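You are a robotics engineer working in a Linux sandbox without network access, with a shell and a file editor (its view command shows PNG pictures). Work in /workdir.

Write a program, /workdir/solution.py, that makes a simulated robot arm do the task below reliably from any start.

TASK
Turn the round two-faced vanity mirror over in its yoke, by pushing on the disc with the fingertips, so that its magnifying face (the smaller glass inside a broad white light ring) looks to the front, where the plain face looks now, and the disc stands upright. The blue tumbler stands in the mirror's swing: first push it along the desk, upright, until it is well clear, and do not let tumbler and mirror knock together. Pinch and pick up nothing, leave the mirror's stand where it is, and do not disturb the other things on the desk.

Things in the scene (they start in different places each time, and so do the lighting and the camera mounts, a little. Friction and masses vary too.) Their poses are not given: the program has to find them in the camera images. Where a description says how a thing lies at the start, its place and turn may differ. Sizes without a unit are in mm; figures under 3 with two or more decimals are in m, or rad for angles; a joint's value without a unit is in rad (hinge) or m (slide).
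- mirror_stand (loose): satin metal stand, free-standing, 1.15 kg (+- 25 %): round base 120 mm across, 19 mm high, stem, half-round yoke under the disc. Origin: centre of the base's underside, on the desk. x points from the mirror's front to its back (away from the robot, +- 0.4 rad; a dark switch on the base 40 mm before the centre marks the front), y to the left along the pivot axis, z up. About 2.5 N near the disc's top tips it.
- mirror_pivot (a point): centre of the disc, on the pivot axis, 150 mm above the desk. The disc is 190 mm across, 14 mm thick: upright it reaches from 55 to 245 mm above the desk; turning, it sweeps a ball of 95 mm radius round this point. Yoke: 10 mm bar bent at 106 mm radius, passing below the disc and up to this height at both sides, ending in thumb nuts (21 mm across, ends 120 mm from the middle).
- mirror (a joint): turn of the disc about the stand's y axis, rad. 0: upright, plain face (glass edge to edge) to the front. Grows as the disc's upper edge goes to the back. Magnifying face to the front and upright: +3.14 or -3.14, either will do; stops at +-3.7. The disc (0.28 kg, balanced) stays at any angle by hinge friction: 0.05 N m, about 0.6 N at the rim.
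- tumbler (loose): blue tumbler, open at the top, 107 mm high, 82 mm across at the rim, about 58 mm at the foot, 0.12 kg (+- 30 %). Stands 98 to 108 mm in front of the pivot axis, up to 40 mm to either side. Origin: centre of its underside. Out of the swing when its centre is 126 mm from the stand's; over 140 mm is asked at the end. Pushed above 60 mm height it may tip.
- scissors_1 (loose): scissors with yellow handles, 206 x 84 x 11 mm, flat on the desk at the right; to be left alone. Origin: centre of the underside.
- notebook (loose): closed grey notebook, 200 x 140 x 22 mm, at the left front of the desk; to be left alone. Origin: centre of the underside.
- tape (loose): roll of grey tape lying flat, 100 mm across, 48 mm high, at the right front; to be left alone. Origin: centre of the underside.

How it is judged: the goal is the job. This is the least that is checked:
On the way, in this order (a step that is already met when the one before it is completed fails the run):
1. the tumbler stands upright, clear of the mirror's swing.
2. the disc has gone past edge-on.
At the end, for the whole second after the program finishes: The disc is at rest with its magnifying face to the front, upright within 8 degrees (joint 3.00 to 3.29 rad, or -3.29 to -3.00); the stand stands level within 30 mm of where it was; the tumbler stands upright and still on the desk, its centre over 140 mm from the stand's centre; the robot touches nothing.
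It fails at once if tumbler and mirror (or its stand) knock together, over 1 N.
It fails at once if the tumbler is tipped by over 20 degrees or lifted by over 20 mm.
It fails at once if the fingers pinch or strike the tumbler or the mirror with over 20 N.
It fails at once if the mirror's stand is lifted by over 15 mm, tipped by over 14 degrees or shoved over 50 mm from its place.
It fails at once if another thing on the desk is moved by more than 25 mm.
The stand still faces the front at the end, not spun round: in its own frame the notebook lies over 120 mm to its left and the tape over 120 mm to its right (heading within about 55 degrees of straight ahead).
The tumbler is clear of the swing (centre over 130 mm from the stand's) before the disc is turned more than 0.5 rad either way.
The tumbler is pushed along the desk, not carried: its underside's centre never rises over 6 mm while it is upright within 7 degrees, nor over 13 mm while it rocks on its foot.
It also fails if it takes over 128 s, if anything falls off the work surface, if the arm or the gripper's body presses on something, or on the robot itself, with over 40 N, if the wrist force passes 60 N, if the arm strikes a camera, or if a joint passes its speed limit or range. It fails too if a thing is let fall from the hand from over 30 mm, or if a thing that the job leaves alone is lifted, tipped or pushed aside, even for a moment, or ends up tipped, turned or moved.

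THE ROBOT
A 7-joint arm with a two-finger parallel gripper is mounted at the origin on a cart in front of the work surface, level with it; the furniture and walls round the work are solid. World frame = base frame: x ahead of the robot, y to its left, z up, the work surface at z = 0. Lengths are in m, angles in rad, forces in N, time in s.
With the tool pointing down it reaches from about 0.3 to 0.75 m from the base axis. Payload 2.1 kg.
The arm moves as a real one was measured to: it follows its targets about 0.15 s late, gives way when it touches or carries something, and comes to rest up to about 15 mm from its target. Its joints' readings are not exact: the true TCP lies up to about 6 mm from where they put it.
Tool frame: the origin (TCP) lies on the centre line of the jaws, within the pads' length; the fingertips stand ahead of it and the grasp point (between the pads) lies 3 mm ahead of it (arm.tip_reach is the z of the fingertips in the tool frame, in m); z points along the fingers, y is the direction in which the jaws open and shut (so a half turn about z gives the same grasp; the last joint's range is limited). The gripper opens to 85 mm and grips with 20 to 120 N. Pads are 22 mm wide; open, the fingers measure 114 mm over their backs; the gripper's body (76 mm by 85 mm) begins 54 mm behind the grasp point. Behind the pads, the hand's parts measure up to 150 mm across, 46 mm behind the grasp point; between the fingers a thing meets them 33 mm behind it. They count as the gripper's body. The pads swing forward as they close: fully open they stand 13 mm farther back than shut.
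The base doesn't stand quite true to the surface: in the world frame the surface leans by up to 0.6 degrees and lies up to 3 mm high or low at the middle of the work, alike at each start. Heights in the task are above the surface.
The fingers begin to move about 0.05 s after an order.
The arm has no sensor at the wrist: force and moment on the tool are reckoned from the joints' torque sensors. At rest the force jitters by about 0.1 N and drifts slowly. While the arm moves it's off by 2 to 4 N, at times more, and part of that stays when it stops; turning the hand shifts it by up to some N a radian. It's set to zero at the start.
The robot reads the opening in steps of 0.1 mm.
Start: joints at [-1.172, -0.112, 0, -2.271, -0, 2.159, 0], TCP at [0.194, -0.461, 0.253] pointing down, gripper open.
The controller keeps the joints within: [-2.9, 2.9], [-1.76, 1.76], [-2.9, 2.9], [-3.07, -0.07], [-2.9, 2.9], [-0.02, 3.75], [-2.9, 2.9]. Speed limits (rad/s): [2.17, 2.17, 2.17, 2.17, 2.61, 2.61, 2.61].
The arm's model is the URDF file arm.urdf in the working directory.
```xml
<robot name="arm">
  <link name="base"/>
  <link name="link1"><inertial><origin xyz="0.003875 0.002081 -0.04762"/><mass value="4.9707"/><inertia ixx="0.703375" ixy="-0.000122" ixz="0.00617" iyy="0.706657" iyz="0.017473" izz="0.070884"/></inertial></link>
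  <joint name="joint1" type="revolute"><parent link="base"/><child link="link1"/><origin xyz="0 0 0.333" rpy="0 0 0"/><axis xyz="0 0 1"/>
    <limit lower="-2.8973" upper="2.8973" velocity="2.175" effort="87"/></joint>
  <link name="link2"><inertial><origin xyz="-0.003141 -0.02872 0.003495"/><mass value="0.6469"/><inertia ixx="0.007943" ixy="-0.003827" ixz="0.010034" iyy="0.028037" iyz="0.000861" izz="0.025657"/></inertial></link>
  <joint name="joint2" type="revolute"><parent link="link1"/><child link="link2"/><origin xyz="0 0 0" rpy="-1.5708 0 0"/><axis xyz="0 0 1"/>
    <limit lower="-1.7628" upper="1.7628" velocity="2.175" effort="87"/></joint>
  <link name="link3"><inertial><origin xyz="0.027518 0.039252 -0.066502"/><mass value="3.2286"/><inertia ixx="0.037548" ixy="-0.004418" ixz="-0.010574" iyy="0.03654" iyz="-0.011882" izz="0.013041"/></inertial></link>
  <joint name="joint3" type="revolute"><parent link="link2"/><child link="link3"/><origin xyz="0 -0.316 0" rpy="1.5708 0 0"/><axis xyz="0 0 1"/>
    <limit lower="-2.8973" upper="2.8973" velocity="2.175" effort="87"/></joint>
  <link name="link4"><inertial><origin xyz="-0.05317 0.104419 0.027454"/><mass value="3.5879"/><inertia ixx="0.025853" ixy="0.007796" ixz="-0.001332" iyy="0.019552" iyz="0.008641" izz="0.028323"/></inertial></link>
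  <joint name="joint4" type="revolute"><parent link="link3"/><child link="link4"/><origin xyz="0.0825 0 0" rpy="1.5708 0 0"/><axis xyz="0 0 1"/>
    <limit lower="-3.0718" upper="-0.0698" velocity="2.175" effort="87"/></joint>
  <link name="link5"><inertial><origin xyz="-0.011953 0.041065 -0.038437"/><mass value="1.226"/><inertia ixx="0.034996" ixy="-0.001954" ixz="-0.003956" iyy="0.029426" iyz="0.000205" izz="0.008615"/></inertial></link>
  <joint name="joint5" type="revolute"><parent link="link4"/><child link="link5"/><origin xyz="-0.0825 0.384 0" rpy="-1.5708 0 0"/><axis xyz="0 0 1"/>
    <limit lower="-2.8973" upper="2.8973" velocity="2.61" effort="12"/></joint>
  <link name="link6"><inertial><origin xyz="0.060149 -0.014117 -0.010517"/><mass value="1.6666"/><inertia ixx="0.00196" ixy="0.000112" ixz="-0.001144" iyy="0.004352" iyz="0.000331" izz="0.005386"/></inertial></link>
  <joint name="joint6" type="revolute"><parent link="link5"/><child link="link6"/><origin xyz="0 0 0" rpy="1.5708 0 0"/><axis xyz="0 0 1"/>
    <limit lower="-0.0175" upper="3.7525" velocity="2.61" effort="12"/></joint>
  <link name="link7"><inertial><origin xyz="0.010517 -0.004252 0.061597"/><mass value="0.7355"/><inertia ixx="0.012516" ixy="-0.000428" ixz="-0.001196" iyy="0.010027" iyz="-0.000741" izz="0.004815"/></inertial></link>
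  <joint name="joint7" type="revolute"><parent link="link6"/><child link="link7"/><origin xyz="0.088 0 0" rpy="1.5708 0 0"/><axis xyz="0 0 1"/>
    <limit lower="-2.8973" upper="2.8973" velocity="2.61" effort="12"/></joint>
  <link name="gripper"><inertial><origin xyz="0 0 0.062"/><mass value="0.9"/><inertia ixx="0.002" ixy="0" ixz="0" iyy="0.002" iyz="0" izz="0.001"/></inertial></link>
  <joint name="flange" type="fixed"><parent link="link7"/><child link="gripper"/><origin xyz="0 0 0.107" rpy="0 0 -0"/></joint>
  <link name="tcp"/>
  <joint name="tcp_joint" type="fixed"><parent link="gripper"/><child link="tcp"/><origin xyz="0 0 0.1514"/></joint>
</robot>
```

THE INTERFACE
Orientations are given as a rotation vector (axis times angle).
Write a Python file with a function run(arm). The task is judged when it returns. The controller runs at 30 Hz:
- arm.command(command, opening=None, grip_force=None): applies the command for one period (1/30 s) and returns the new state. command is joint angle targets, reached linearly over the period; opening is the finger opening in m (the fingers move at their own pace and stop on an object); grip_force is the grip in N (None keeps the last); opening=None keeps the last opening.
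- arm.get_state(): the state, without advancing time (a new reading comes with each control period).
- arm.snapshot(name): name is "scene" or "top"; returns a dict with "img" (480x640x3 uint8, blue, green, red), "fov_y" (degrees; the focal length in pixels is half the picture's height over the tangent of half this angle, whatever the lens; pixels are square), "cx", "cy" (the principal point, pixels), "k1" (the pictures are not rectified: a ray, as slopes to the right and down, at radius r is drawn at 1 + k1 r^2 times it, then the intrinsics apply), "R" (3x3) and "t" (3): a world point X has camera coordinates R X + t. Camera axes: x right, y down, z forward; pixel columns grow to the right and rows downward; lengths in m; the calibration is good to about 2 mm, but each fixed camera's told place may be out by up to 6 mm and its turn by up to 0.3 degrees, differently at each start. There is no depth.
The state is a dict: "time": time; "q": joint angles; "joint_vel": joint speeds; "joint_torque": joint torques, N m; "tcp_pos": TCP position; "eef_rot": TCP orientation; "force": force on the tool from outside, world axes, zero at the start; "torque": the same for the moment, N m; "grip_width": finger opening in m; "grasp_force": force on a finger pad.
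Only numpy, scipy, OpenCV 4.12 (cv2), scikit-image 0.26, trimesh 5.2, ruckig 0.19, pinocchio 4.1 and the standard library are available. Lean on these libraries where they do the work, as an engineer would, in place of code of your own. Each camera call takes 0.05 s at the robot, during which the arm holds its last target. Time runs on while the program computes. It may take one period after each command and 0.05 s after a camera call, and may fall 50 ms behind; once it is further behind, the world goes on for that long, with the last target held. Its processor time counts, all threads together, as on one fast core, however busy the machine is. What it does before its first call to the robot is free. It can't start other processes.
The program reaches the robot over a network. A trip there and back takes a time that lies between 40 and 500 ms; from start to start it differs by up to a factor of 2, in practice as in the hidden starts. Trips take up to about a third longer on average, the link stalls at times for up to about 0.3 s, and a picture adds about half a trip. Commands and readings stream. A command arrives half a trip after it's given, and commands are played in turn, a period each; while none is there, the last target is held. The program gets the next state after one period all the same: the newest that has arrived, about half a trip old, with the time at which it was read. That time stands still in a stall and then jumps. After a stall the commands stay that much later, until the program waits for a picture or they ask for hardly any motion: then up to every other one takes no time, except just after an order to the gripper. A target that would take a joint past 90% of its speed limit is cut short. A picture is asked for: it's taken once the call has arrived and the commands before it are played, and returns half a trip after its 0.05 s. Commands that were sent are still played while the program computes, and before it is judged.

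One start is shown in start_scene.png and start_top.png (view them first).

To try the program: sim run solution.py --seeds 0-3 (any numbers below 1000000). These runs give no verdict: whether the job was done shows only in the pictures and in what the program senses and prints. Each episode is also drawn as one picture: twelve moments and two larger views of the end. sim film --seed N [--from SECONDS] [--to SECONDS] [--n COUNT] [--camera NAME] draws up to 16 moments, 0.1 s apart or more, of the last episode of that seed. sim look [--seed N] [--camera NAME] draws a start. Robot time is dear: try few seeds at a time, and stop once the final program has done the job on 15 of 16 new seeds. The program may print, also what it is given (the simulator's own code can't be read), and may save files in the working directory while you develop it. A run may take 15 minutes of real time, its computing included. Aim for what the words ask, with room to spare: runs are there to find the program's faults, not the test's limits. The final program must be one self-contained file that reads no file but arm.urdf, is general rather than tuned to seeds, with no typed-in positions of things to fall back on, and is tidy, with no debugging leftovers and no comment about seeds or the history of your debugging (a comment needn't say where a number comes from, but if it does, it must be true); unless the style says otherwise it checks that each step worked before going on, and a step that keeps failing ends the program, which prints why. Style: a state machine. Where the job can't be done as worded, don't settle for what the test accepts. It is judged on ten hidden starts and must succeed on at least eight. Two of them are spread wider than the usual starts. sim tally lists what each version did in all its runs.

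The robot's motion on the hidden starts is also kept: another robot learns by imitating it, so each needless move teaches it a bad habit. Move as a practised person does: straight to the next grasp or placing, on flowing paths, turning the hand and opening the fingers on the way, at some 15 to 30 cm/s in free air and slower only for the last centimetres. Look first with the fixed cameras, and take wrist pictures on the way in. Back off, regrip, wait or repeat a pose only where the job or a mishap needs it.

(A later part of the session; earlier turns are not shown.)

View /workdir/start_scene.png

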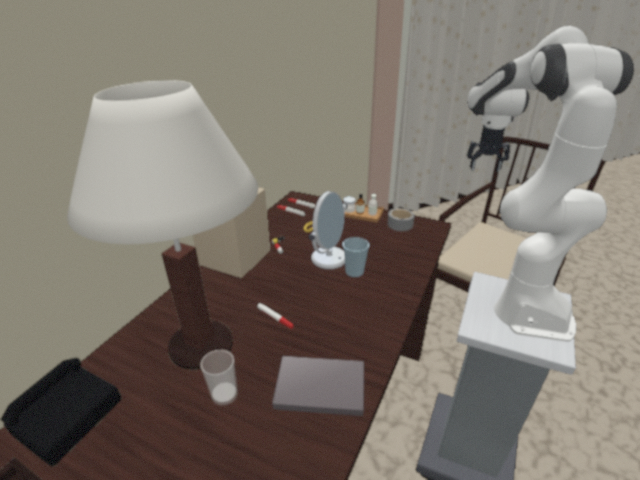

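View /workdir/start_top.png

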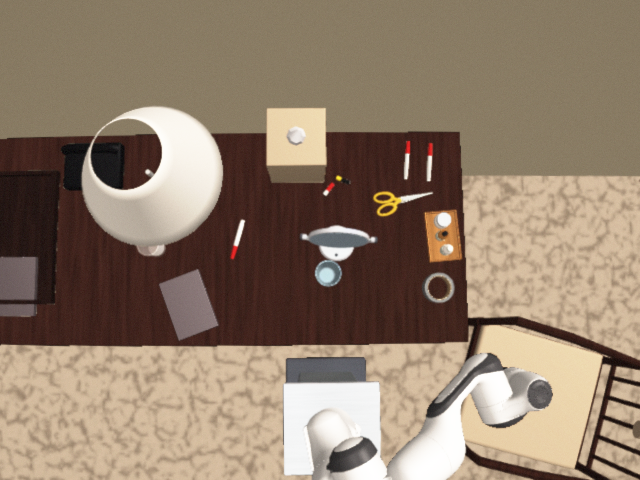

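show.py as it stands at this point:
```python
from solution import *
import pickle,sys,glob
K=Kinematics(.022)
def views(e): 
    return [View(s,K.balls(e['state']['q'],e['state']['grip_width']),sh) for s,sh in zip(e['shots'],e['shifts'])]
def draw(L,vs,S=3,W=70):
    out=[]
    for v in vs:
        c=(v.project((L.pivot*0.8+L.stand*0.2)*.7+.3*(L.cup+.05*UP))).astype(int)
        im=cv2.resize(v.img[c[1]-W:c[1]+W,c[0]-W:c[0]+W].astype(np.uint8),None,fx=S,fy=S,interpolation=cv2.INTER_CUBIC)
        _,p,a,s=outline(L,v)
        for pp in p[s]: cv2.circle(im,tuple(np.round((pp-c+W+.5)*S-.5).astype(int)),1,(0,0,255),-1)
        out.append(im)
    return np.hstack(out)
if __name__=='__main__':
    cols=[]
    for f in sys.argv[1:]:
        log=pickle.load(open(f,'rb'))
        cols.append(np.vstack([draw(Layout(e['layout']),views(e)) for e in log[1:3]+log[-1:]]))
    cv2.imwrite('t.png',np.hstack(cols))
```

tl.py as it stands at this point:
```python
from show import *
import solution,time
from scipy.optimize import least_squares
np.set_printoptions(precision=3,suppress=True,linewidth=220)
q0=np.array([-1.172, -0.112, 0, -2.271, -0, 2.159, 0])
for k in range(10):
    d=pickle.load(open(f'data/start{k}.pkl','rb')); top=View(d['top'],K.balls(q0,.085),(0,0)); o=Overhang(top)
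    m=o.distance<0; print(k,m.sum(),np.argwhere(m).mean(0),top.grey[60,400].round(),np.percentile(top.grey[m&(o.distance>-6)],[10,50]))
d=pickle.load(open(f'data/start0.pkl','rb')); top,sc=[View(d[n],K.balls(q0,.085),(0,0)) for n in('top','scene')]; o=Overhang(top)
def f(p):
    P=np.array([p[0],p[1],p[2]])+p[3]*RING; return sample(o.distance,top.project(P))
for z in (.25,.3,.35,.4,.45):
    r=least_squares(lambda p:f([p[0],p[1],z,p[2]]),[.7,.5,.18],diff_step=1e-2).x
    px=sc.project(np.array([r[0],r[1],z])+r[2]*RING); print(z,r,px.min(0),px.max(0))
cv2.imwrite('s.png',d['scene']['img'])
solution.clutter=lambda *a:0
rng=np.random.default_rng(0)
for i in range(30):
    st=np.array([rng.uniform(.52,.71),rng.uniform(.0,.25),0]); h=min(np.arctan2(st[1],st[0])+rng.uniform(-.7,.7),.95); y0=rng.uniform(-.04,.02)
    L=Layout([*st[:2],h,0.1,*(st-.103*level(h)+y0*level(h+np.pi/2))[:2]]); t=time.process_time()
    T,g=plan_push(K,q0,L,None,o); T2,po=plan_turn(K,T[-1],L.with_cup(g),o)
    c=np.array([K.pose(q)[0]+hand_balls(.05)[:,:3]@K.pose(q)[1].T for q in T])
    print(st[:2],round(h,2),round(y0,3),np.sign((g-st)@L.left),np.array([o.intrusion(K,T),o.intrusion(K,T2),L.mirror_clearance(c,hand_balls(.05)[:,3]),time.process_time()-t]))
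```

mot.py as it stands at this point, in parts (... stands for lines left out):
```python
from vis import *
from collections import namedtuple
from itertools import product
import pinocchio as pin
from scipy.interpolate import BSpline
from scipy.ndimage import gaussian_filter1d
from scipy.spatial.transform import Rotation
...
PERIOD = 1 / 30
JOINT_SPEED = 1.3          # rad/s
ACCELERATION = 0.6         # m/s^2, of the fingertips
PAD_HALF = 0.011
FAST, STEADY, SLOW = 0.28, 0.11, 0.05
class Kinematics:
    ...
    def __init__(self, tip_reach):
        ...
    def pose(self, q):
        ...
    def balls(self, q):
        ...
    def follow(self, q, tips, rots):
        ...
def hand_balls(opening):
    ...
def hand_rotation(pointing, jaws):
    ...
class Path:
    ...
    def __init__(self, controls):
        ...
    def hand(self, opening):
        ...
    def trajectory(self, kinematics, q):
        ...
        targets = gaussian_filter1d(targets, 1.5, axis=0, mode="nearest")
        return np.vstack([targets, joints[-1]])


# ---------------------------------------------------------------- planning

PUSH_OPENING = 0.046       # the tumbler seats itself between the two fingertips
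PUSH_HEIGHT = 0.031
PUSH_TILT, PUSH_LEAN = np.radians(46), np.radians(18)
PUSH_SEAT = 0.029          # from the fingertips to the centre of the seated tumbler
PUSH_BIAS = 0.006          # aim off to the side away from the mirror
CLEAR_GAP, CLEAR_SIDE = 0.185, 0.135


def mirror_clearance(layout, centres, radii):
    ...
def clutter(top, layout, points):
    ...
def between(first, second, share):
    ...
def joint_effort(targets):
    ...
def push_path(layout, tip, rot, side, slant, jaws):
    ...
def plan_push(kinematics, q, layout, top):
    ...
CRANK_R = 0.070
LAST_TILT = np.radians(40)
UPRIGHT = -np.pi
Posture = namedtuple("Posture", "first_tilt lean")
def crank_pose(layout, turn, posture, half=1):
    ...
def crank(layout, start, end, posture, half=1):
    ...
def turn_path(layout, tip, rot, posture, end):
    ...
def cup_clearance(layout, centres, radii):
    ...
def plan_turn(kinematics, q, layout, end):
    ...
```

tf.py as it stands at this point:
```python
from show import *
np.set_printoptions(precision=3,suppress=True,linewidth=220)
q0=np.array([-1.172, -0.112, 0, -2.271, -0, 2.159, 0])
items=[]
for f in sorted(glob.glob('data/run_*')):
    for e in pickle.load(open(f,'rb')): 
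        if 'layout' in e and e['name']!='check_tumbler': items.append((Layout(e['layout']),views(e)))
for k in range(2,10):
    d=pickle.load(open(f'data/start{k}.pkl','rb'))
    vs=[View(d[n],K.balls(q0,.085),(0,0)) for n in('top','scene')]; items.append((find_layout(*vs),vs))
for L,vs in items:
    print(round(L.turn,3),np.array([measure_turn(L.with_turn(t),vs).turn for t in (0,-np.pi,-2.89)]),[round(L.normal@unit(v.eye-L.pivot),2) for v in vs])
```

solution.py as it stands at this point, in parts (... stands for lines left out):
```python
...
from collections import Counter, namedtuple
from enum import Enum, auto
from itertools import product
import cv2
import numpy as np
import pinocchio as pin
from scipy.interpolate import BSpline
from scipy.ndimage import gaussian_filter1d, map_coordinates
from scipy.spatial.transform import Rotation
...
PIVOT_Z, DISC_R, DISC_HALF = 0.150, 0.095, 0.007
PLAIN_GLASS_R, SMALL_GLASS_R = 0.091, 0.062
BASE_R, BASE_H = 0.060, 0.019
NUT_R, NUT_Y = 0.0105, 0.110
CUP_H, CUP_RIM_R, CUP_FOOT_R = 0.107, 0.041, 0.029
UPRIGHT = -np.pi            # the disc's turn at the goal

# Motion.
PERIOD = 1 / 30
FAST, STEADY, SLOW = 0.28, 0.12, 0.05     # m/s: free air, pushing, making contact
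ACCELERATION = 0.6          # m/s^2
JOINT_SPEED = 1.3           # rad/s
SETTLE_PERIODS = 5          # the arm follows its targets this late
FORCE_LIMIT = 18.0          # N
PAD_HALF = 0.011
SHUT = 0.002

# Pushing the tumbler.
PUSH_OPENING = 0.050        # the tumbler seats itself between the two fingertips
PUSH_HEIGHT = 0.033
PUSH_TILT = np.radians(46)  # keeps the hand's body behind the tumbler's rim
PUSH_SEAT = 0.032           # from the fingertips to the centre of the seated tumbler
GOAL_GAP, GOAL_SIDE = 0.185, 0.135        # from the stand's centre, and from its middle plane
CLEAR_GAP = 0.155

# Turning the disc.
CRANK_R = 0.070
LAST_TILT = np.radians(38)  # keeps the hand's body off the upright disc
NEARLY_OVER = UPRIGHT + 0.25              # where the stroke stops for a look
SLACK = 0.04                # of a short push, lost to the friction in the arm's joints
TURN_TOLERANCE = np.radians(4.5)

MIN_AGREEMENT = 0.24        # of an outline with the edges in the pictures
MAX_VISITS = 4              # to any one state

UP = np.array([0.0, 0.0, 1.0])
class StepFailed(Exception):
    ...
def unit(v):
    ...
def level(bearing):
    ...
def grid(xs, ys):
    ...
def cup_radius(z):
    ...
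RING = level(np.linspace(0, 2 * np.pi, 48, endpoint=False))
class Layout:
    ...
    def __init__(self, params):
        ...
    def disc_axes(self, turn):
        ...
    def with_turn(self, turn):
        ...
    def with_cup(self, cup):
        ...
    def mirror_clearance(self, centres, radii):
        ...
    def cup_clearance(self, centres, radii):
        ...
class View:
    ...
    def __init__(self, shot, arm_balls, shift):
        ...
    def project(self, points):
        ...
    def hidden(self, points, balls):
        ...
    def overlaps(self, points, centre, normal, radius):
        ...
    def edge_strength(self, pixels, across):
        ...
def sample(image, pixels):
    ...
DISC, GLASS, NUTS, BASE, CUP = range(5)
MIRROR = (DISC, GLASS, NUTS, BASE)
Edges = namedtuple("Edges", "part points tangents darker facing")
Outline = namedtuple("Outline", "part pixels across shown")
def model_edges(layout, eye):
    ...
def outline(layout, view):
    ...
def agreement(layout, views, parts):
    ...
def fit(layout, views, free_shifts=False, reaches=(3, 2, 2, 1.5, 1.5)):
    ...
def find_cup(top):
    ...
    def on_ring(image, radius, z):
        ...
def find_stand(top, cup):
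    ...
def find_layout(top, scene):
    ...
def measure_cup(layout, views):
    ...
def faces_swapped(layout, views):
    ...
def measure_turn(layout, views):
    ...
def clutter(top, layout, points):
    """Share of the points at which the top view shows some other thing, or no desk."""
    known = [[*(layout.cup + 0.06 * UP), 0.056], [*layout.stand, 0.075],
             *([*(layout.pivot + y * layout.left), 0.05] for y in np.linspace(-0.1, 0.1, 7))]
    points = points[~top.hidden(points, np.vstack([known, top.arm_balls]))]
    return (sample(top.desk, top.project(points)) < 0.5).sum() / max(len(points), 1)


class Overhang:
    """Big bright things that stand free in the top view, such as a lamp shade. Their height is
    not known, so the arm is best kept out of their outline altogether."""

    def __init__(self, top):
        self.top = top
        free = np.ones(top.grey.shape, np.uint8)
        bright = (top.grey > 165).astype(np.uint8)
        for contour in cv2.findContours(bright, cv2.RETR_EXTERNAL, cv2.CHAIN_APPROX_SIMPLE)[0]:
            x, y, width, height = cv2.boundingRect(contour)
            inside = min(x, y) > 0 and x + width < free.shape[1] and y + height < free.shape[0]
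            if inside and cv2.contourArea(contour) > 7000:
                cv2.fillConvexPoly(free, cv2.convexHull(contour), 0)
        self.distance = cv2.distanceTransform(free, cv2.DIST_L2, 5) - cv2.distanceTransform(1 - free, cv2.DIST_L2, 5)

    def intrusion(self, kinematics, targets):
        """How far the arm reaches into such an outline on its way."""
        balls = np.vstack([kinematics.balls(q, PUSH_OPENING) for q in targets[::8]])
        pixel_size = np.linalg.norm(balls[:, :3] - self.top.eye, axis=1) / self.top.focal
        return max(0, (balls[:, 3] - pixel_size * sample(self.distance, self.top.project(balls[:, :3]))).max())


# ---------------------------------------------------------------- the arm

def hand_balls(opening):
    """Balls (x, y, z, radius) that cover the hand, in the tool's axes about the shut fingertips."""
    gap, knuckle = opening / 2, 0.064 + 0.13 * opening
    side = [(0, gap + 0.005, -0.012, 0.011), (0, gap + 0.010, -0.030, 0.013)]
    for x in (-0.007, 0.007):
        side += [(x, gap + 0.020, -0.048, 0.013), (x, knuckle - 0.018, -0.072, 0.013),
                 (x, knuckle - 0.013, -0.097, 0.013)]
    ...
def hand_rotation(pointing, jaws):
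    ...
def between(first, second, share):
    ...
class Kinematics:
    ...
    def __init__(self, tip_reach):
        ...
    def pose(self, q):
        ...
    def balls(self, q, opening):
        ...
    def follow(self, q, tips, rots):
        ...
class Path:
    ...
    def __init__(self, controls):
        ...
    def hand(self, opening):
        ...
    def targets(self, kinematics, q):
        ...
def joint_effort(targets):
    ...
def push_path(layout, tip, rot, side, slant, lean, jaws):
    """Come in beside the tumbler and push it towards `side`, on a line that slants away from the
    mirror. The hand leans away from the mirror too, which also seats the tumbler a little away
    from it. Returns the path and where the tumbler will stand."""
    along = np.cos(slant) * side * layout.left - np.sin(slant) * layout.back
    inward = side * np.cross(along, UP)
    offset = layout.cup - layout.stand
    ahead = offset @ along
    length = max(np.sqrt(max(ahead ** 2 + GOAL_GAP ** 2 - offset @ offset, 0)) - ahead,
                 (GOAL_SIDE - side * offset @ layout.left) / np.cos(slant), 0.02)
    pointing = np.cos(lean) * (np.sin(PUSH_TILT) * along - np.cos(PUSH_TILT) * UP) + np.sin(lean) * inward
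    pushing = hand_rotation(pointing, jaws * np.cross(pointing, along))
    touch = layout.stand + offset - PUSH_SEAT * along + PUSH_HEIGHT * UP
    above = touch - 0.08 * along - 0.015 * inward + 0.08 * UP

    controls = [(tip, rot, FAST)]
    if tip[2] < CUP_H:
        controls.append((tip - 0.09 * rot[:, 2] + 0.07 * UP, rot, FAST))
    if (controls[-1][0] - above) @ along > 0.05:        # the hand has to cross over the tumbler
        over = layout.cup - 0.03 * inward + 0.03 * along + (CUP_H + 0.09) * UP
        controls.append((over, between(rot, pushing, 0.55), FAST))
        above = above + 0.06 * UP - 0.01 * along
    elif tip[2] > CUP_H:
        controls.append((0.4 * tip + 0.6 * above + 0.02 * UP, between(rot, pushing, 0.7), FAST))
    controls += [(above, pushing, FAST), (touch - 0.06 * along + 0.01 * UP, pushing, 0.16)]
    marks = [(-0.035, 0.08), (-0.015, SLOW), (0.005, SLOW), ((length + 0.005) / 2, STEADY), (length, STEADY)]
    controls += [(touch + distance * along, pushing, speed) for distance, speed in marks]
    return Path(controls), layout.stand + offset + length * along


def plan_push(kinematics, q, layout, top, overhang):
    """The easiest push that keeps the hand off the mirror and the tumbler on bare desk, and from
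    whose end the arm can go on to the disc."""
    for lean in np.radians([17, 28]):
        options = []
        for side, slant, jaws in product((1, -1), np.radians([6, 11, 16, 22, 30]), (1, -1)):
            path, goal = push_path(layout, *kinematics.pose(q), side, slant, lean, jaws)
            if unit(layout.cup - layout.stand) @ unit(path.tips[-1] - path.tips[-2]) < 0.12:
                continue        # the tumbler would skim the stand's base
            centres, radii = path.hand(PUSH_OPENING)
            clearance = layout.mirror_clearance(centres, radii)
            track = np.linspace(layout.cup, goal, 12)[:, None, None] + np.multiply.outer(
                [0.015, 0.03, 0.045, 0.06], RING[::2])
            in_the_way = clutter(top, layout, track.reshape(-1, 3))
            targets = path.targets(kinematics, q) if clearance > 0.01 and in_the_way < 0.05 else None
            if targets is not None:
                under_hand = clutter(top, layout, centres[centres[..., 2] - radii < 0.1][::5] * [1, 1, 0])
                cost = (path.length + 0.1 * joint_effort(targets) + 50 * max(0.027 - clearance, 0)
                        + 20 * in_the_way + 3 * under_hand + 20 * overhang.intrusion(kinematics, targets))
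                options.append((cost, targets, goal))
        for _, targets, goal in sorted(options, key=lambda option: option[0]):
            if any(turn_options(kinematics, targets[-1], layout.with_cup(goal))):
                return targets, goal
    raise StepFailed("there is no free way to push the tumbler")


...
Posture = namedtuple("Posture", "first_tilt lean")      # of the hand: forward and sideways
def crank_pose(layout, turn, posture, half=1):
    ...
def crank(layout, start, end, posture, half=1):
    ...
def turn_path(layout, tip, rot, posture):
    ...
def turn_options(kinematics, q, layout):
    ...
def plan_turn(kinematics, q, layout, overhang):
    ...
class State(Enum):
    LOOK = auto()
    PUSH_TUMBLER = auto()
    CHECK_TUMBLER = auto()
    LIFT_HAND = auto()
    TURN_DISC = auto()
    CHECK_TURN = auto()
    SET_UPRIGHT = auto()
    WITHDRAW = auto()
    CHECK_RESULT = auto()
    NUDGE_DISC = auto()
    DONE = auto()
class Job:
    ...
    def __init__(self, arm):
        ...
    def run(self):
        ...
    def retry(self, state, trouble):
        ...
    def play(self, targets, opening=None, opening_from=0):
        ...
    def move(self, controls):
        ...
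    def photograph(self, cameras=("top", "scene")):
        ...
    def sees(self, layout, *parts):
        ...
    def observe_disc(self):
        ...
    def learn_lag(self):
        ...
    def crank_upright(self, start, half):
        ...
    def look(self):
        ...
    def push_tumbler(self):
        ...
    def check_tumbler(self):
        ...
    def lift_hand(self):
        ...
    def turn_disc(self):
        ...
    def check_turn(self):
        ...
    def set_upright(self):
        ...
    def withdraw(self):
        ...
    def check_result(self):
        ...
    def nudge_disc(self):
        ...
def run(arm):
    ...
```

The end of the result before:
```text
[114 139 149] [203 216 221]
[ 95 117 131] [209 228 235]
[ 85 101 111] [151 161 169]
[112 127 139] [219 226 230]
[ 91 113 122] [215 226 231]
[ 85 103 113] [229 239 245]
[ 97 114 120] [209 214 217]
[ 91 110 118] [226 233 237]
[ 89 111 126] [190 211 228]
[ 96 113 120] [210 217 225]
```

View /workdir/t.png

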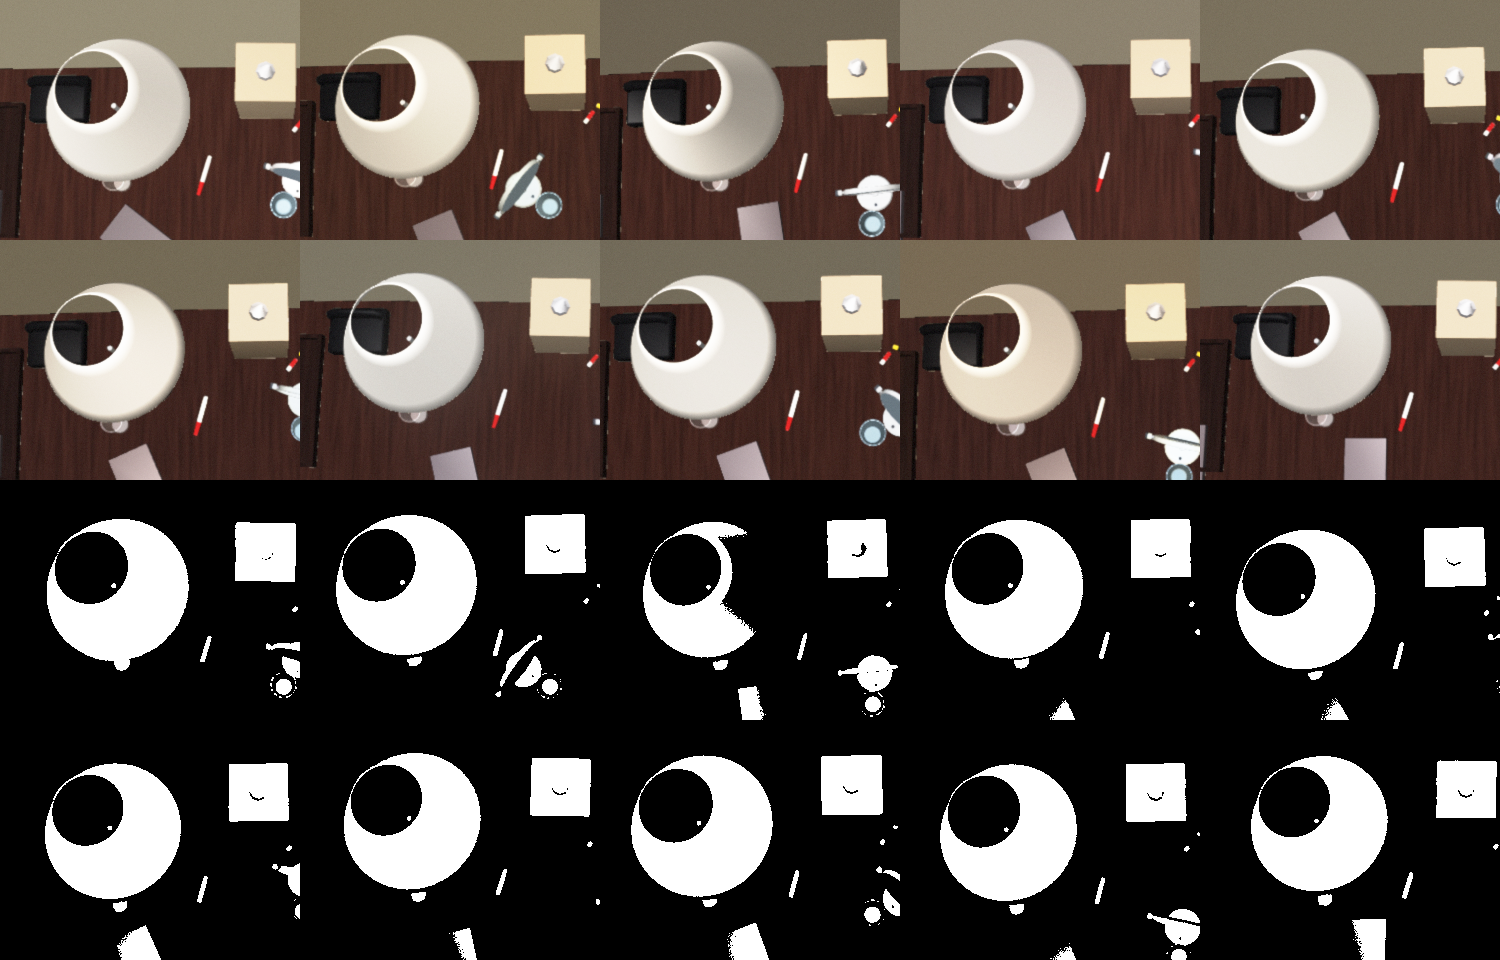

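```bash
cd /workdir; python - <<'E'
s=open('solution.py').read()
a=s.index("class Overhang"); b=s.index("# ---------------------------------------------------------------- the arm")
s=s[:a]+'''class Overhang:
    """Big bright round things that stand free in the top view, such as a lamp shade. Their height
    is not known, so the arm is best kept out of their outline altogether."""

    def __init__(self, top):
        self.top, self.circles = top, []
        rows, columns = top.grey.shape
        bright = (top.grey > 165).astype(np.uint8)
        for contour in cv2.findContours(bright, cv2.RETR_EXTERNAL, cv2.CHAIN_APPROX_SIMPLE)[0]:
            (x, y), radius = cv2.minEnclosingCircle(contour)
            fill = cv2.contourArea(cv2.convexHull(contour)) / (np.pi * radius ** 2)
            if 50 < radius < min(x, y, columns - x, rows - y) and fill > 0.6:
                self.circles.append(((x, y), radius))

    def intrusion(self, kinematics, targets):
        """How far the arm reaches into such an outline on its way."""
        balls = np.vstack([kinematics.balls(q, PUSH_OPENING) for q in targets[::8]])
        pixels = self.top.project(balls[:, :3])
        pixel_size = np.linalg.norm(balls[:, :3] - self.top.eye, axis=1) / self.top.focal
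        depths = [balls[:, 3] + pixel_size * (radius - np.linalg.norm(pixels - centre, axis=1))
                  for centre, radius in self.circles]
        return np.max(depths, initial=0.0)


'''+s[b:]
open('solution.py','w').write(s)
t=open('tl.py').read()
t=t.replace("m=o.distance<0; print(k,m.sum(),np.argwhere(m).mean(0),top.grey[60,400].round(),np.percentile(top.grey[m&(o.distance>-6)],[10,50]))","print(k,o.circles)").replace("sample(o.distance,top.project(P))","np.linalg.norm(top.project(P)-o.circles[0][0],axis=1)-o.circles[0][1]")
open('tl.py','w').write(t)
E
OMP_NUM_THREADS=1 python tl.py
```

```text
0 [((159.07281494140625, 174.1667938232422), 75.8577880859375)]
1 [((145.44454956054688, 164.21287536621094), 71.6283950805664)]
2 [((148.31869506835938, 168.92776489257812), 68.8934097290039)]
3 [((153.70614624023438, 168.8526153564453), 70.85904693603516)]
4 [((145.1318359375, 178.8681640625), 71.40320587158203)]
5 [((152.70660400390625, 171.1357879638672), 69.34322357177734)]
6 [((151.68505859375, 160.751953125), 70.10429382324219)]
7 [((141.80838012695312, 166.09056091308594), 72.04631042480469)]
8 [((147.9221649169922, 172.19920349121094), 69.84264373779297)]
9 [((159.1837615966797, 163.6390838623047), 69.80326080322266)]
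0.25 [0.792 0.535 0.228] [ 22.716 230.7  ] [241.08  363.678]
0.3 [0.78  0.52  0.221] [ 26.331 213.279] [243.147 335.803]
0.35 [0.769 0.505 0.214] [ 30.378 195.014] [245.353 306.441]
0.4 [0.758 0.49  0.206] [ 34.892 175.85 ] [247.706 275.583]
0.45 [0.746 0.476 0.199] [ 39.911 155.705] [250.217 243.239]
[0.641 0.067] -0.54 -0.039 -1.0 [0.089 0.    0.026 0.324]
[0.675 0.228] 0.48 0.004 1.0 [0.    0.002 0.028 0.437]
[0.623 0.234] 0.8 -0.04 -1.0 [0.    0.    0.026 0.493]
[0.683 0.008] 0.33 -0.029 -1.0 [0.    0.    0.026 0.338]
[0.684 0.135] -0.09 -0.015 1.0 [0.    0.    0.023 0.415]
[0.525 0.031] 0.3 -0.001 1.0 [0.    0.    0.027 0.326]
[0.637 0.096] 0.85 0.019 1.0 [0.    0.    0.027 0.353]
[0.65  0.163] 0.51 -0.017 -1.0 [0.    0.    0.027 0.388]
[0.546 0.18 ] 0.35 -0.021 -1.0 [0.    0.    0.027 0.46 ]
[0.612 0.222] 0.95 -0.019 -1.0 [0.    0.    0.027 0.323]
[0.629 0.08 ] 0.26 -0.02 -1.0 [0.    0.    0.027 0.371]
[0.594 0.223] -0.02 -0.003 1.0 [0.    0.    0.027 0.376]
[0.536 0.208] 0.77 -0.026 -1.0 [0.    0.    0.027 0.355]
[0.687 0.015] -0.21 -0.031 -1.0 [0.012 0.    0.026 0.329]
[0.606 0.199] -0.06 -0.037 -1.0 [0.    0.    0.026 0.412]
[0.597 0.05 ] -0.49 -0.005 1.0 [0.    0.    0.028 0.475]
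[0.577 0.168] -0.14 0.017 1.0 [0.    0.    0.027 0.369]
[0.589 0.026] 0.23 0.016 1.0 [0.    0.    0.027 0.525]
[0.604 0.239] 0.38 -0.014 1.0 [0.    0.    0.023 0.444]
[0.638 0.249] 0.95 -0.012 -1.0 [0.    0.    0.027 0.57 ]
[0.664 0.124] 0.23 0.007 1.0 [0.    0.    0.027 0.655]
[0.599 0.184] 0.59 0.016 1.0 [0.    0.    0.027 0.597]
[0.542 0.182] 0.92 0.018 1.0 [0.    0.    0.027 0.58 ]
[0.523 0.216] 0.95 0.017 1.0 [0.    0.    0.027 0.488]
[0.548 0.243] 0.95 0.009 1.0 [0.    0.    0.027 0.585]
[0.611 0.058] 0.52 0.015 1.0 [0.    0.    0.027 0.612]
[0.571 0.135] 0.15 0.016 1.0 [0.    0.    0.027 0.646]
[0.528 0.183] 0.49 -0.038 -1.0 [0.    0.    0.026 0.618]
[0.657 0.004] 0.37 -0.009 -1.0 [0.    0.    0.027 0.545]
[0.697 0.017] 0.5 -0.036 -1.0 [0.    0.    0.026 0.53 ]
```

```bash
cd /workdir; python - <<'E'
s=open('solution.py').read()
def rep(a,b):
    global s
    assert s.count(a)==1,a
    s=s.replace(a,b)
rep('''such as a lamp shade. Their height
    is not known, so the arm is best kept out of their outline altogether."""''','''such as a lamp shade. The arm
    may pass low under them; higher up it is best kept out of their outline."""''')
rep("for q in targets[::8]])\n","for q in targets[::8]])\n        balls = balls[balls[:, 2] + balls[:, 3] > HEADROOM]\n")
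rep("FORCE_LIMIT = 18.0          # N\n","FORCE_LIMIT = 18.0          # N\nHEADROOM = 0.35             # free height under a lamp shade\n")
open('solution.py','w').write(s)
E
cat solution.py wrap.py > dev.py; rm data/run_*; sim run dev.py --seeds 10-15 | grep -v drawn
```

```text
seed 10: ran (18.68 s, 1.4 s of it while the program computed)
  peaks (forces smoothed over 0.04 s; joint_speed as a share of its limit): {'wrist_N': 1.62, 'joint_speed': 0.5}
  printed:
      1.3 look [ 0.549  0.066 -0.057  0.026  0.444  0.043]  agr 0.49 0.57 err [-0. -0.  0.]
      7.7 check_tumbler [ 0.549  0.066 -0.053  0.017  0.414 -0.067] d [  0.    0.3   0.2  -0.5 -12.1   4.8] agr 0.69 0.67 err [-0.1 -0.4 -4.4]
          inward err -12.3
     14.0 check_turn [ 0.549  0.065 -0.055 -2.751  0.415 -0.064] d [-0.2 -0.8 -0.1  8.   1.   2.7] agr 0.55 0.61 err [-6.3 -0.4 -5.4]
     17.3 check_result [ 0.549  0.066 -0.057 -3.129  0.415 -0.064] d [ 0.   0.5 -0.1  0.7 -0.   0.5] agr 0.42 0.58 err [ 2.3 -2.4 -0.2]
    Done: the disc is +0.7 degrees from upright, the tumbler 187 mm from the stand.
seed 11: ran (18.38 s, 1.25 s of it while the program computed)
  peaks (forces smoothed over 0.04 s; joint_speed as a share of its limit): {'wrist_N': 1.72, 'joint_speed': 0.5}
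  printed:
      1.2 look [ 0.553 -0.007 -0.502  0.287  0.476  0.074]  agr 0.52 0.62 err [-0. -0.  0.]
      6.6 check_tumbler [ 0.553 -0.007 -0.5    0.285  0.499  0.177] d [  0.1   0.2   0.2  -0.1 -19.6   2.6] agr 0.68 0.65 err [-4.1  2.2  0.9]
          inward err -18.5
     13.8 check_turn [ 0.553 -0.007 -0.503 -2.679  0.5    0.177] d [-0.   0.1 -0.2 12.2  1.5 -0.9] agr 0.54 0.60 err [-5.   3.3 -6.1]
     17.0 check_result [ 0.553 -0.006 -0.504 -3.119  0.5    0.176] d [ 0.2  0.1 -0.1  1.3 -0.1 -0.2] agr 0.55 0.59 err [ 0.7 -1.7  0.7]
    Done: the disc is +1.3 degrees from upright, the tumbler 190 mm from the stand.
seed 12: ran (18.85 s, 1.56 s of it while the program computed)
  peaks (forces smoothed over 0.04 s; joint_speed as a share of its limit): {'wrist_N': 1.65, 'joint_speed': 0.5}
  printed:
      1.2 look [ 0.641  0.058 -0.544  0.257  0.54   0.095]  agr 0.55 0.51 err [-0.  0. -0.]
      7.4 check_tumbler [ 0.641  0.058 -0.545  0.257  0.551  0.262] d [  0.1   0.1  -0.   -0.  -16.    1.2] agr 0.73 0.65 err [-5.6  1.6  0.3]
          inward err -14.3
     14.4 check_turn [ 0.641  0.058 -0.542 -2.732  0.551  0.262] d [ 0.1 -0.2  0.2  9.2  0.3  0.1] agr 0.57 0.46 err [-5.8  0.8 -3.9]
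     17.5 check_result [ 0.641  0.058 -0.544 -3.14   0.551  0.262] d [-0.1  0.2 -0.1  0.1 -0.2  0.1] agr 0.54 0.46 err [ 4.8  1.1 -2.4]
    Done: the disc is +0.1 degrees from upright, the tumbler 223 mm from the stand.
seed 13: ran (17.57 s, 1.19 s of it while the program computed)
  peaks (forces smoothed over 0.04 s; joint_speed as a share of its limit): {'wrist_N': 1.79, 'joint_speed': 0.47}
  printed:
      1.0 look [ 0.71   0.087 -0.008  0.26   0.602  0.125]  agr 0.55 0.51 err [ 0. -0.  0.]
      6.7 check_tumbler [ 0.71   0.087 -0.009  0.265  0.585  0.228] d [-0.2  0.3 -0.   0.3 -7.1 -1.4] agr 0.70 0.64 err [-2.   0.4 -0.5]
          inward err -7.1
     13.3 check_turn [ 0.709  0.087 -0.007 -2.798  0.584  0.227] d [-0.3 -0.   0.1  5.4 -0.5 -0.2] agr 0.54 0.57 err [-6.4 -0.6 -5.5]
     16.2 check_result [ 0.709  0.087 -0.011 -3.125  0.584  0.227] d [-0.7  0.1 -0.2  1.  -0.  -0.1] agr 0.49 0.58 err [ 4.3 -0.5 -1.5]
    Done: the disc is +1.0 degrees from upright, the tumbler 188 mm from the stand.
seed 14: ran (18.34 s, 1.32 s of it while the program computed)
  peaks (forces smoothed over 0.04 s; joint_speed as a share of its limit): {'wrist_N': 1.83, 'joint_speed': 0.48}
  printed:
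      1.3 look [ 0.683 -0.013  0.257  0.039  0.583 -0.033]  agr 0.44 0.54 err [0. 0. 0.]
      7.3 check_tumbler [ 0.683 -0.012  0.257  0.042  0.527  0.096] d [-0.1  0.3  0.   0.2 -6.2 -0.4] agr 0.68 0.64 err [ 0.5  0.5 -3.8]
          inward err -6.1
     13.7 check_turn [ 0.683 -0.013  0.262 -2.759  0.527  0.097] d [ 0.1 -0.3  0.3  7.6 -0.5  0.8] agr 0.53 0.46 err [-5.6  0.7 -5.6]
     16.9 check_result [ 0.683 -0.012  0.256 -3.129  0.527  0.097] d [-0.5  0.  -0.3  0.7 -0.1  0. ] agr 0.47 0.47 err [ 3.5 -0.5 -1.2]
    Done: the disc is +0.7 degrees from upright, the tumbler 190 mm from the stand.
seed 15: ran (20.34 s, 2.12 s of it while the program computed)
  peaks (forces smoothed over 0.04 s; joint_speed as a share of its limit): {'wrist_N': 1.78, 'joint_speed': 0.45}
  printed:
      1.9 look [ 0.674  0.067 -0.018  0.038  0.572  0.042]  agr 0.49 0.55 err [ 0. -0.  0.]
      8.7 check_tumbler [ 0.675  0.068 -0.017  0.04   0.543 -0.074] d [  0.1   0.4   0.1   0.1 -13.9   1.8] agr 0.68 0.57 err [ 0.8 -0.5 -5.6]
          inward err -13.9
     15.5 check_turn [ 0.675  0.067 -0.016 -2.736  0.545 -0.071] d [ 0.1 -0.6  0.   8.9  1.7  3.1] agr 0.53 0.56 err [-5.3 -0.6 -5.7]
     18.9 check_result [ 0.674  0.067 -0.017 -3.115  0.545 -0.07 ] d [-0.7  0.3 -0.   1.5  0.1  0.7] agr 0.46 0.55 err [ 3.1  0.7 -0.9]
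    Done: the disc is +1.5 degrees from upright, the tumbler 188 mm from the stand.
6 run
```

```bash
cd /workdir; sim film --seed 11 --from 4.4 --to 5.9 --n 4 --camera scene;  sim film --seed 11 --from 4.4 --to 5.9 --n 16 --camera top; python -c "
import cv2,glob
for f in glob.glob('pics/part_11*'): print(f,cv2.imread(f).shape)"
```

```text
picture: /workdir/pics/part_1_11.png
picture: /workdir/pics/part_2_11.png
```

View /workdir/pics/part_1_11.png

```bash
cd /workdir; python -c "
import cv2,numpy as np
a=cv2.imread('pics/part_2_11.png');print(a.shape)
h,w=a.shape[0]//4,a.shape[1]//4
T=[cv2.resize(a[i*h:(i+1)*h,j*w:(j+1)*w][int(h*.42):int(h*.68),int(w*.38):int(w*.62)],None,fx=6,fy=6,interpolation=cv2.INTER_CUBIC) for i in range(4) for j in range(4)]
cv2.imwrite('t.png',np.vstack([np.hstack(T[i*4:i*4+4]) for i in range(4)]))"
```

View /workdir/t.png

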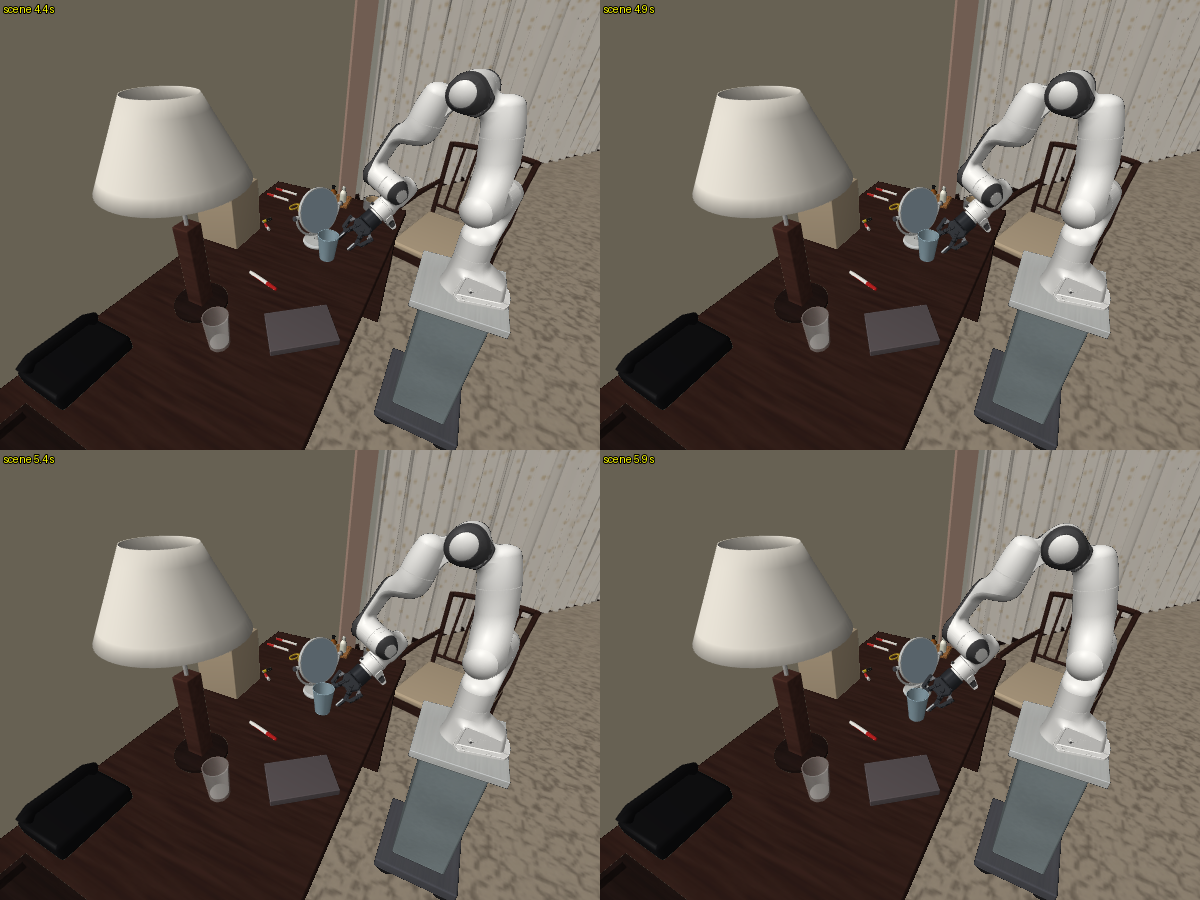

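```text
(900, 1200, 3)
```

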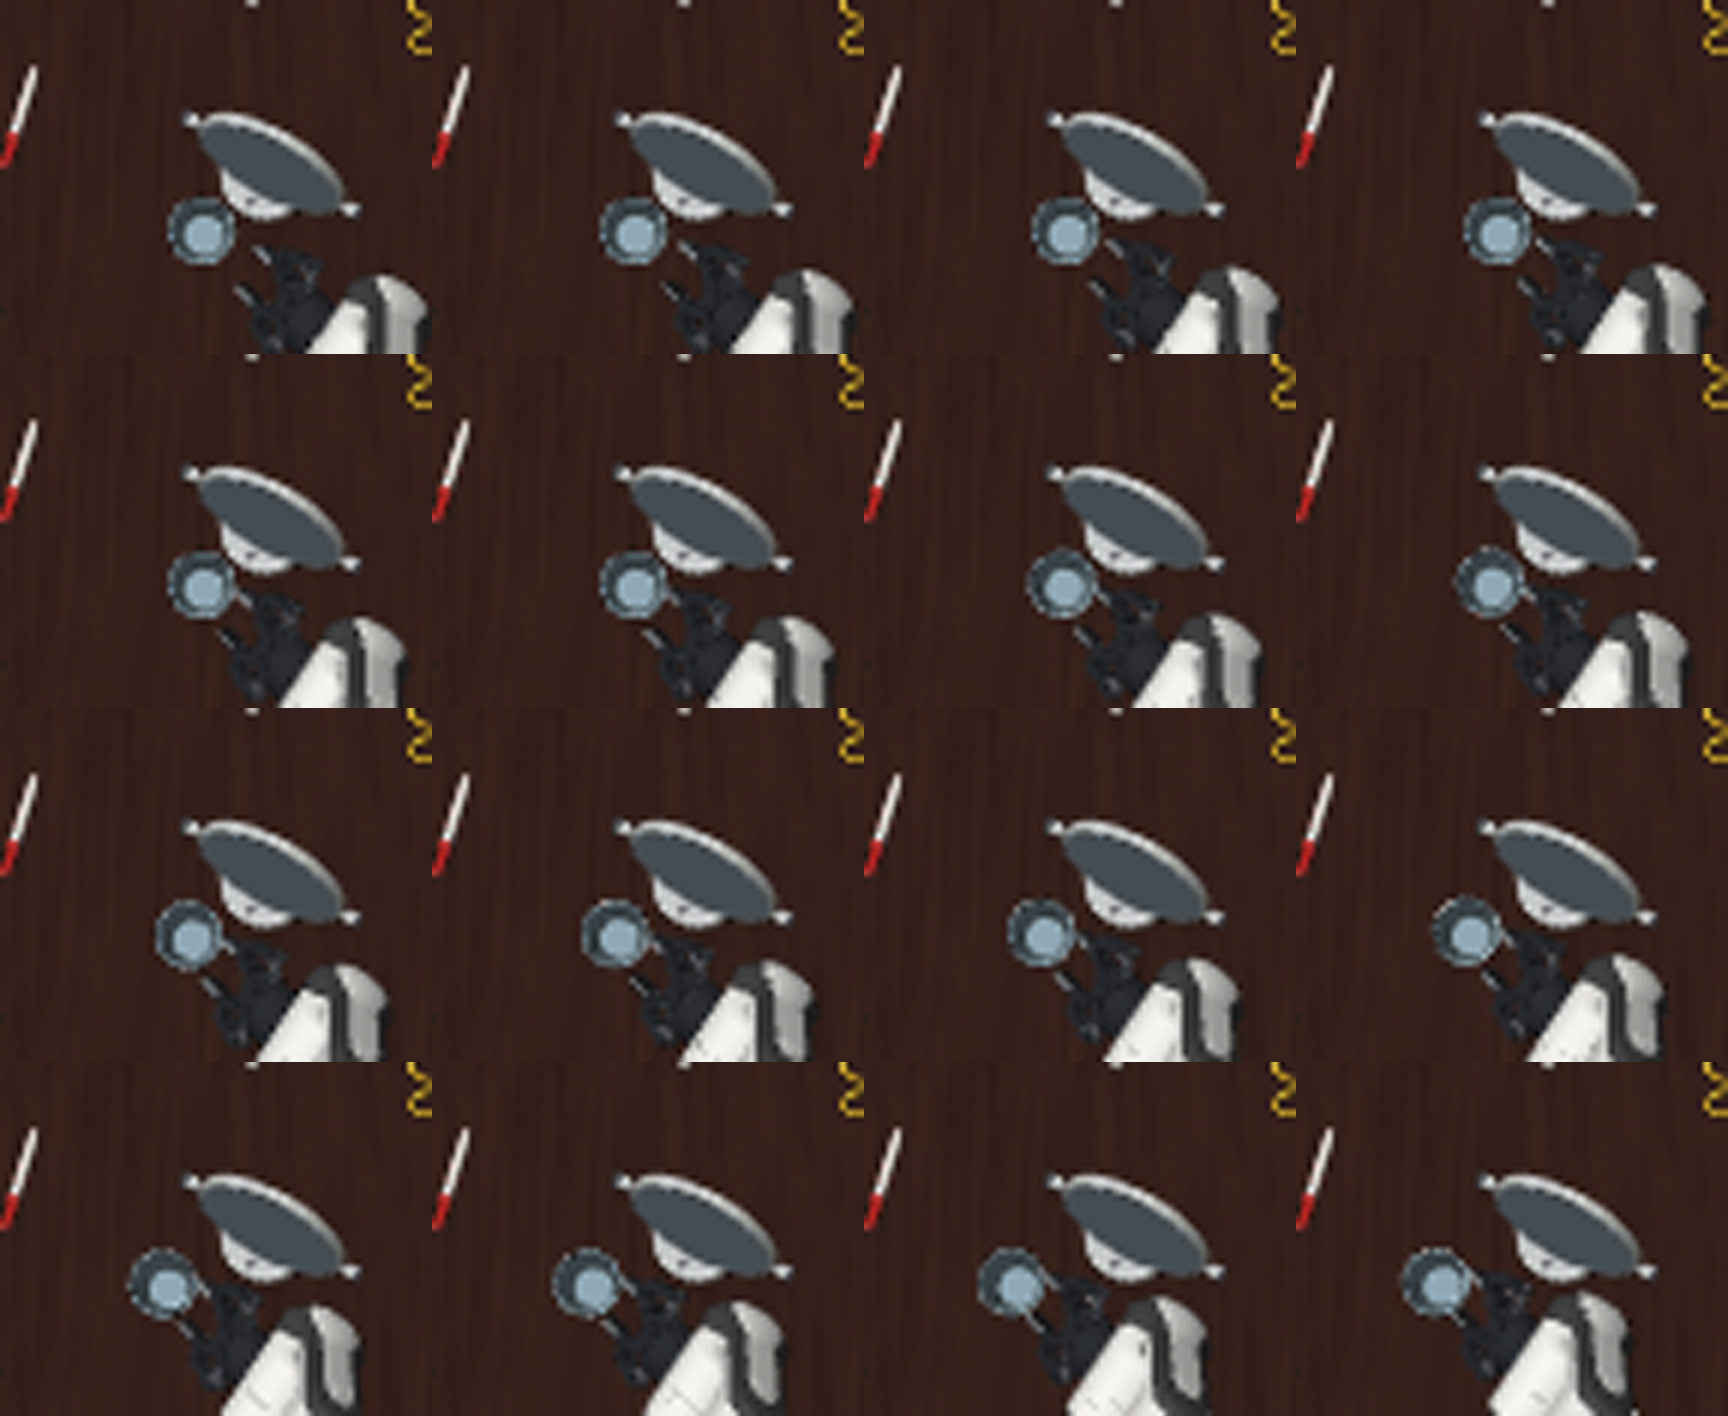

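```bash
cd /workdir; python - <<'E'
s=open('solution.py').read()
def rep(a,b):
    global s
    assert s.count(a)==1,a
    s=s.replace(a,b)
rep("PUSH_HEIGHT = 0.033","PUSH_HEIGHT = 0.031")
rep("GOAL_GAP, GOAL_SIDE =","PUSH_SKEW = 0.005           # the leaning hand seats the tumbler this far off its centre line\nGOAL_GAP, GOAL_SIDE =")
rep("layout.stand + offset - PUSH_SEAT * along +","layout.cup - PUSH_SEAT * along + PUSH_SKEW * inward +")
rep("layout.stand + offset + length * along","layout.cup + length * along")
rep("mirror. The hand leans away from the mirror too, which also seats the tumbler a little away\n    from it. Returns","mirror, the hand leaning away from it too. Returns")
rep("max(0.027 - clearance, 0)","max(0.022 - clearance, 0)")
rep("SLACK = 0.04 ","SLACK = 0.05 ")
open('solution.py','w').write(s)
E
cat > tm.py <<'E'
from show import *
q0=np.array([-1.172, -0.112, 0, -2.271, -0, 2.159, 0])
S=[list(pickle.load(open(f'data/start{k}.pkl','rb')).values()) for k in range(10)]
for f in glob.glob('data/run_*'):
    l=pickle.load(open(f,'rb')); S.append(l[0]['shots']); print('Fmax %.1f'%max(np.linalg.norm(s['force']) for q,s in l[0]['traj']))
for sh in S:
    mk=lambda g:[View({**s,'img':np.clip(s['img']*g,0,255).astype(np.uint8)},K.balls(q0,.085),(0,0)) for s in sh]
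    L=find_layout(*mk(1.)); o=[]
    for g in ([.65]*3,[1.35]*3,[.88,1,1.1],[1.15,1,.88]):
        vs=mk(np.array(g)); M=find_layout(*vs); d=np.abs(M.params-L.params)
        o.append('%.1fmm %.1fdeg a%.2f/%.2f'%(d[[0,1,4,5]].max()*1e3,np.degrees(d[2:4].max()),agreement(M,vs,MIRROR),agreement(M,vs,CUP)))
    print(o)
E
OMP_NUM_THREADS=1 python tm.py
```

```text
Fmax 5.0
Fmax 3.9
Fmax 3.8
Fmax 4.0
Fmax 4.8
Fmax 4.2
['0.2mm 0.0deg a0.48/0.47', '0.4mm 0.3deg a0.58/0.62', '0.0mm 0.0deg a0.56/0.55', '0.1mm 0.0deg a0.56/0.57']
['0.6mm 0.2deg a0.44/0.47', '0.2mm 0.5deg a0.58/0.62', '0.0mm 0.0deg a0.52/0.55', '0.0mm 0.1deg a0.52/0.57']
['0.4mm 0.2deg a0.48/0.50', '0.4mm 0.5deg a0.61/0.66', '0.2mm 0.1deg a0.55/0.59', '0.1mm 0.1deg a0.56/0.61']
['0.1mm 0.0deg a0.45/0.44', '0.6mm 0.1deg a0.56/0.59', '0.1mm 0.0deg a0.53/0.52', '0.1mm 0.0deg a0.53/0.54']
['0.2mm 0.0deg a0.49/0.46', '0.3mm 0.2deg a0.59/0.63', '0.1mm 0.0deg a0.56/0.55', '0.0mm 0.0deg a0.57/0.57']
['0.2mm 0.0deg a0.43/0.39', '0.6mm 0.4deg a0.53/0.54', '0.1mm 0.0deg a0.49/0.47', '0.2mm 0.0deg a0.50/0.49']
['0.2mm 0.1deg a0.47/0.40', '0.3mm 0.0deg a0.59/0.56', '0.1mm 0.0deg a0.55/0.49', '0.1mm 0.0deg a0.55/0.51']
['0.1mm 0.0deg a0.47/0.43', '0.2mm 0.5deg a0.59/0.60', '0.1mm 0.0deg a0.55/0.52', '0.0mm 0.0deg a0.56/0.54']
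['0.1mm 0.0deg a0.48/0.42', '1.1mm 0.3deg a0.57/0.58', '0.1mm 0.0deg a0.54/0.50', '0.1mm 0.0deg a0.55/0.52']
['0.2mm 0.1deg a0.43/0.38', '0.9mm 0.2deg a0.53/0.51', '0.1mm 0.0deg a0.49/0.45', '0.4mm 0.0deg a0.50/0.48']
['0.3mm 0.0deg a0.49/0.45', '0.4mm 0.2deg a0.60/0.62', '0.0mm 0.0deg a0.56/0.54', '0.1mm 0.0deg a0.57/0.56']
['0.4mm 0.0deg a0.45/0.44', '0.4mm 0.4deg a0.56/0.61', '0.1mm 0.0deg a0.52/0.54', '0.1mm 0.0deg a0.53/0.55']
['0.2mm 0.0deg a0.52/0.41', '0.4mm 0.4deg a0.63/0.57', '0.0mm 0.0deg a0.60/0.50', '0.1mm 0.1deg a0.60/0.52']
['0.1mm 0.1deg a0.50/0.47', '1.1mm 0.3deg a0.60/0.64', '0.1mm 0.0deg a0.57/0.56', '0.1mm 0.0deg a0.58/0.58']
['0.2mm 0.0deg a0.48/0.52', '0.7mm 0.1deg a0.60/0.69', '0.1mm 0.0deg a0.56/0.62', '0.1mm 0.0deg a0.56/0.63']
['0.2mm 0.0deg a0.50/0.42', '0.4mm 0.0deg a0.61/0.59', '0.0mm 0.0deg a0.58/0.51', '0.1mm 0.0deg a0.58/0.53']
```

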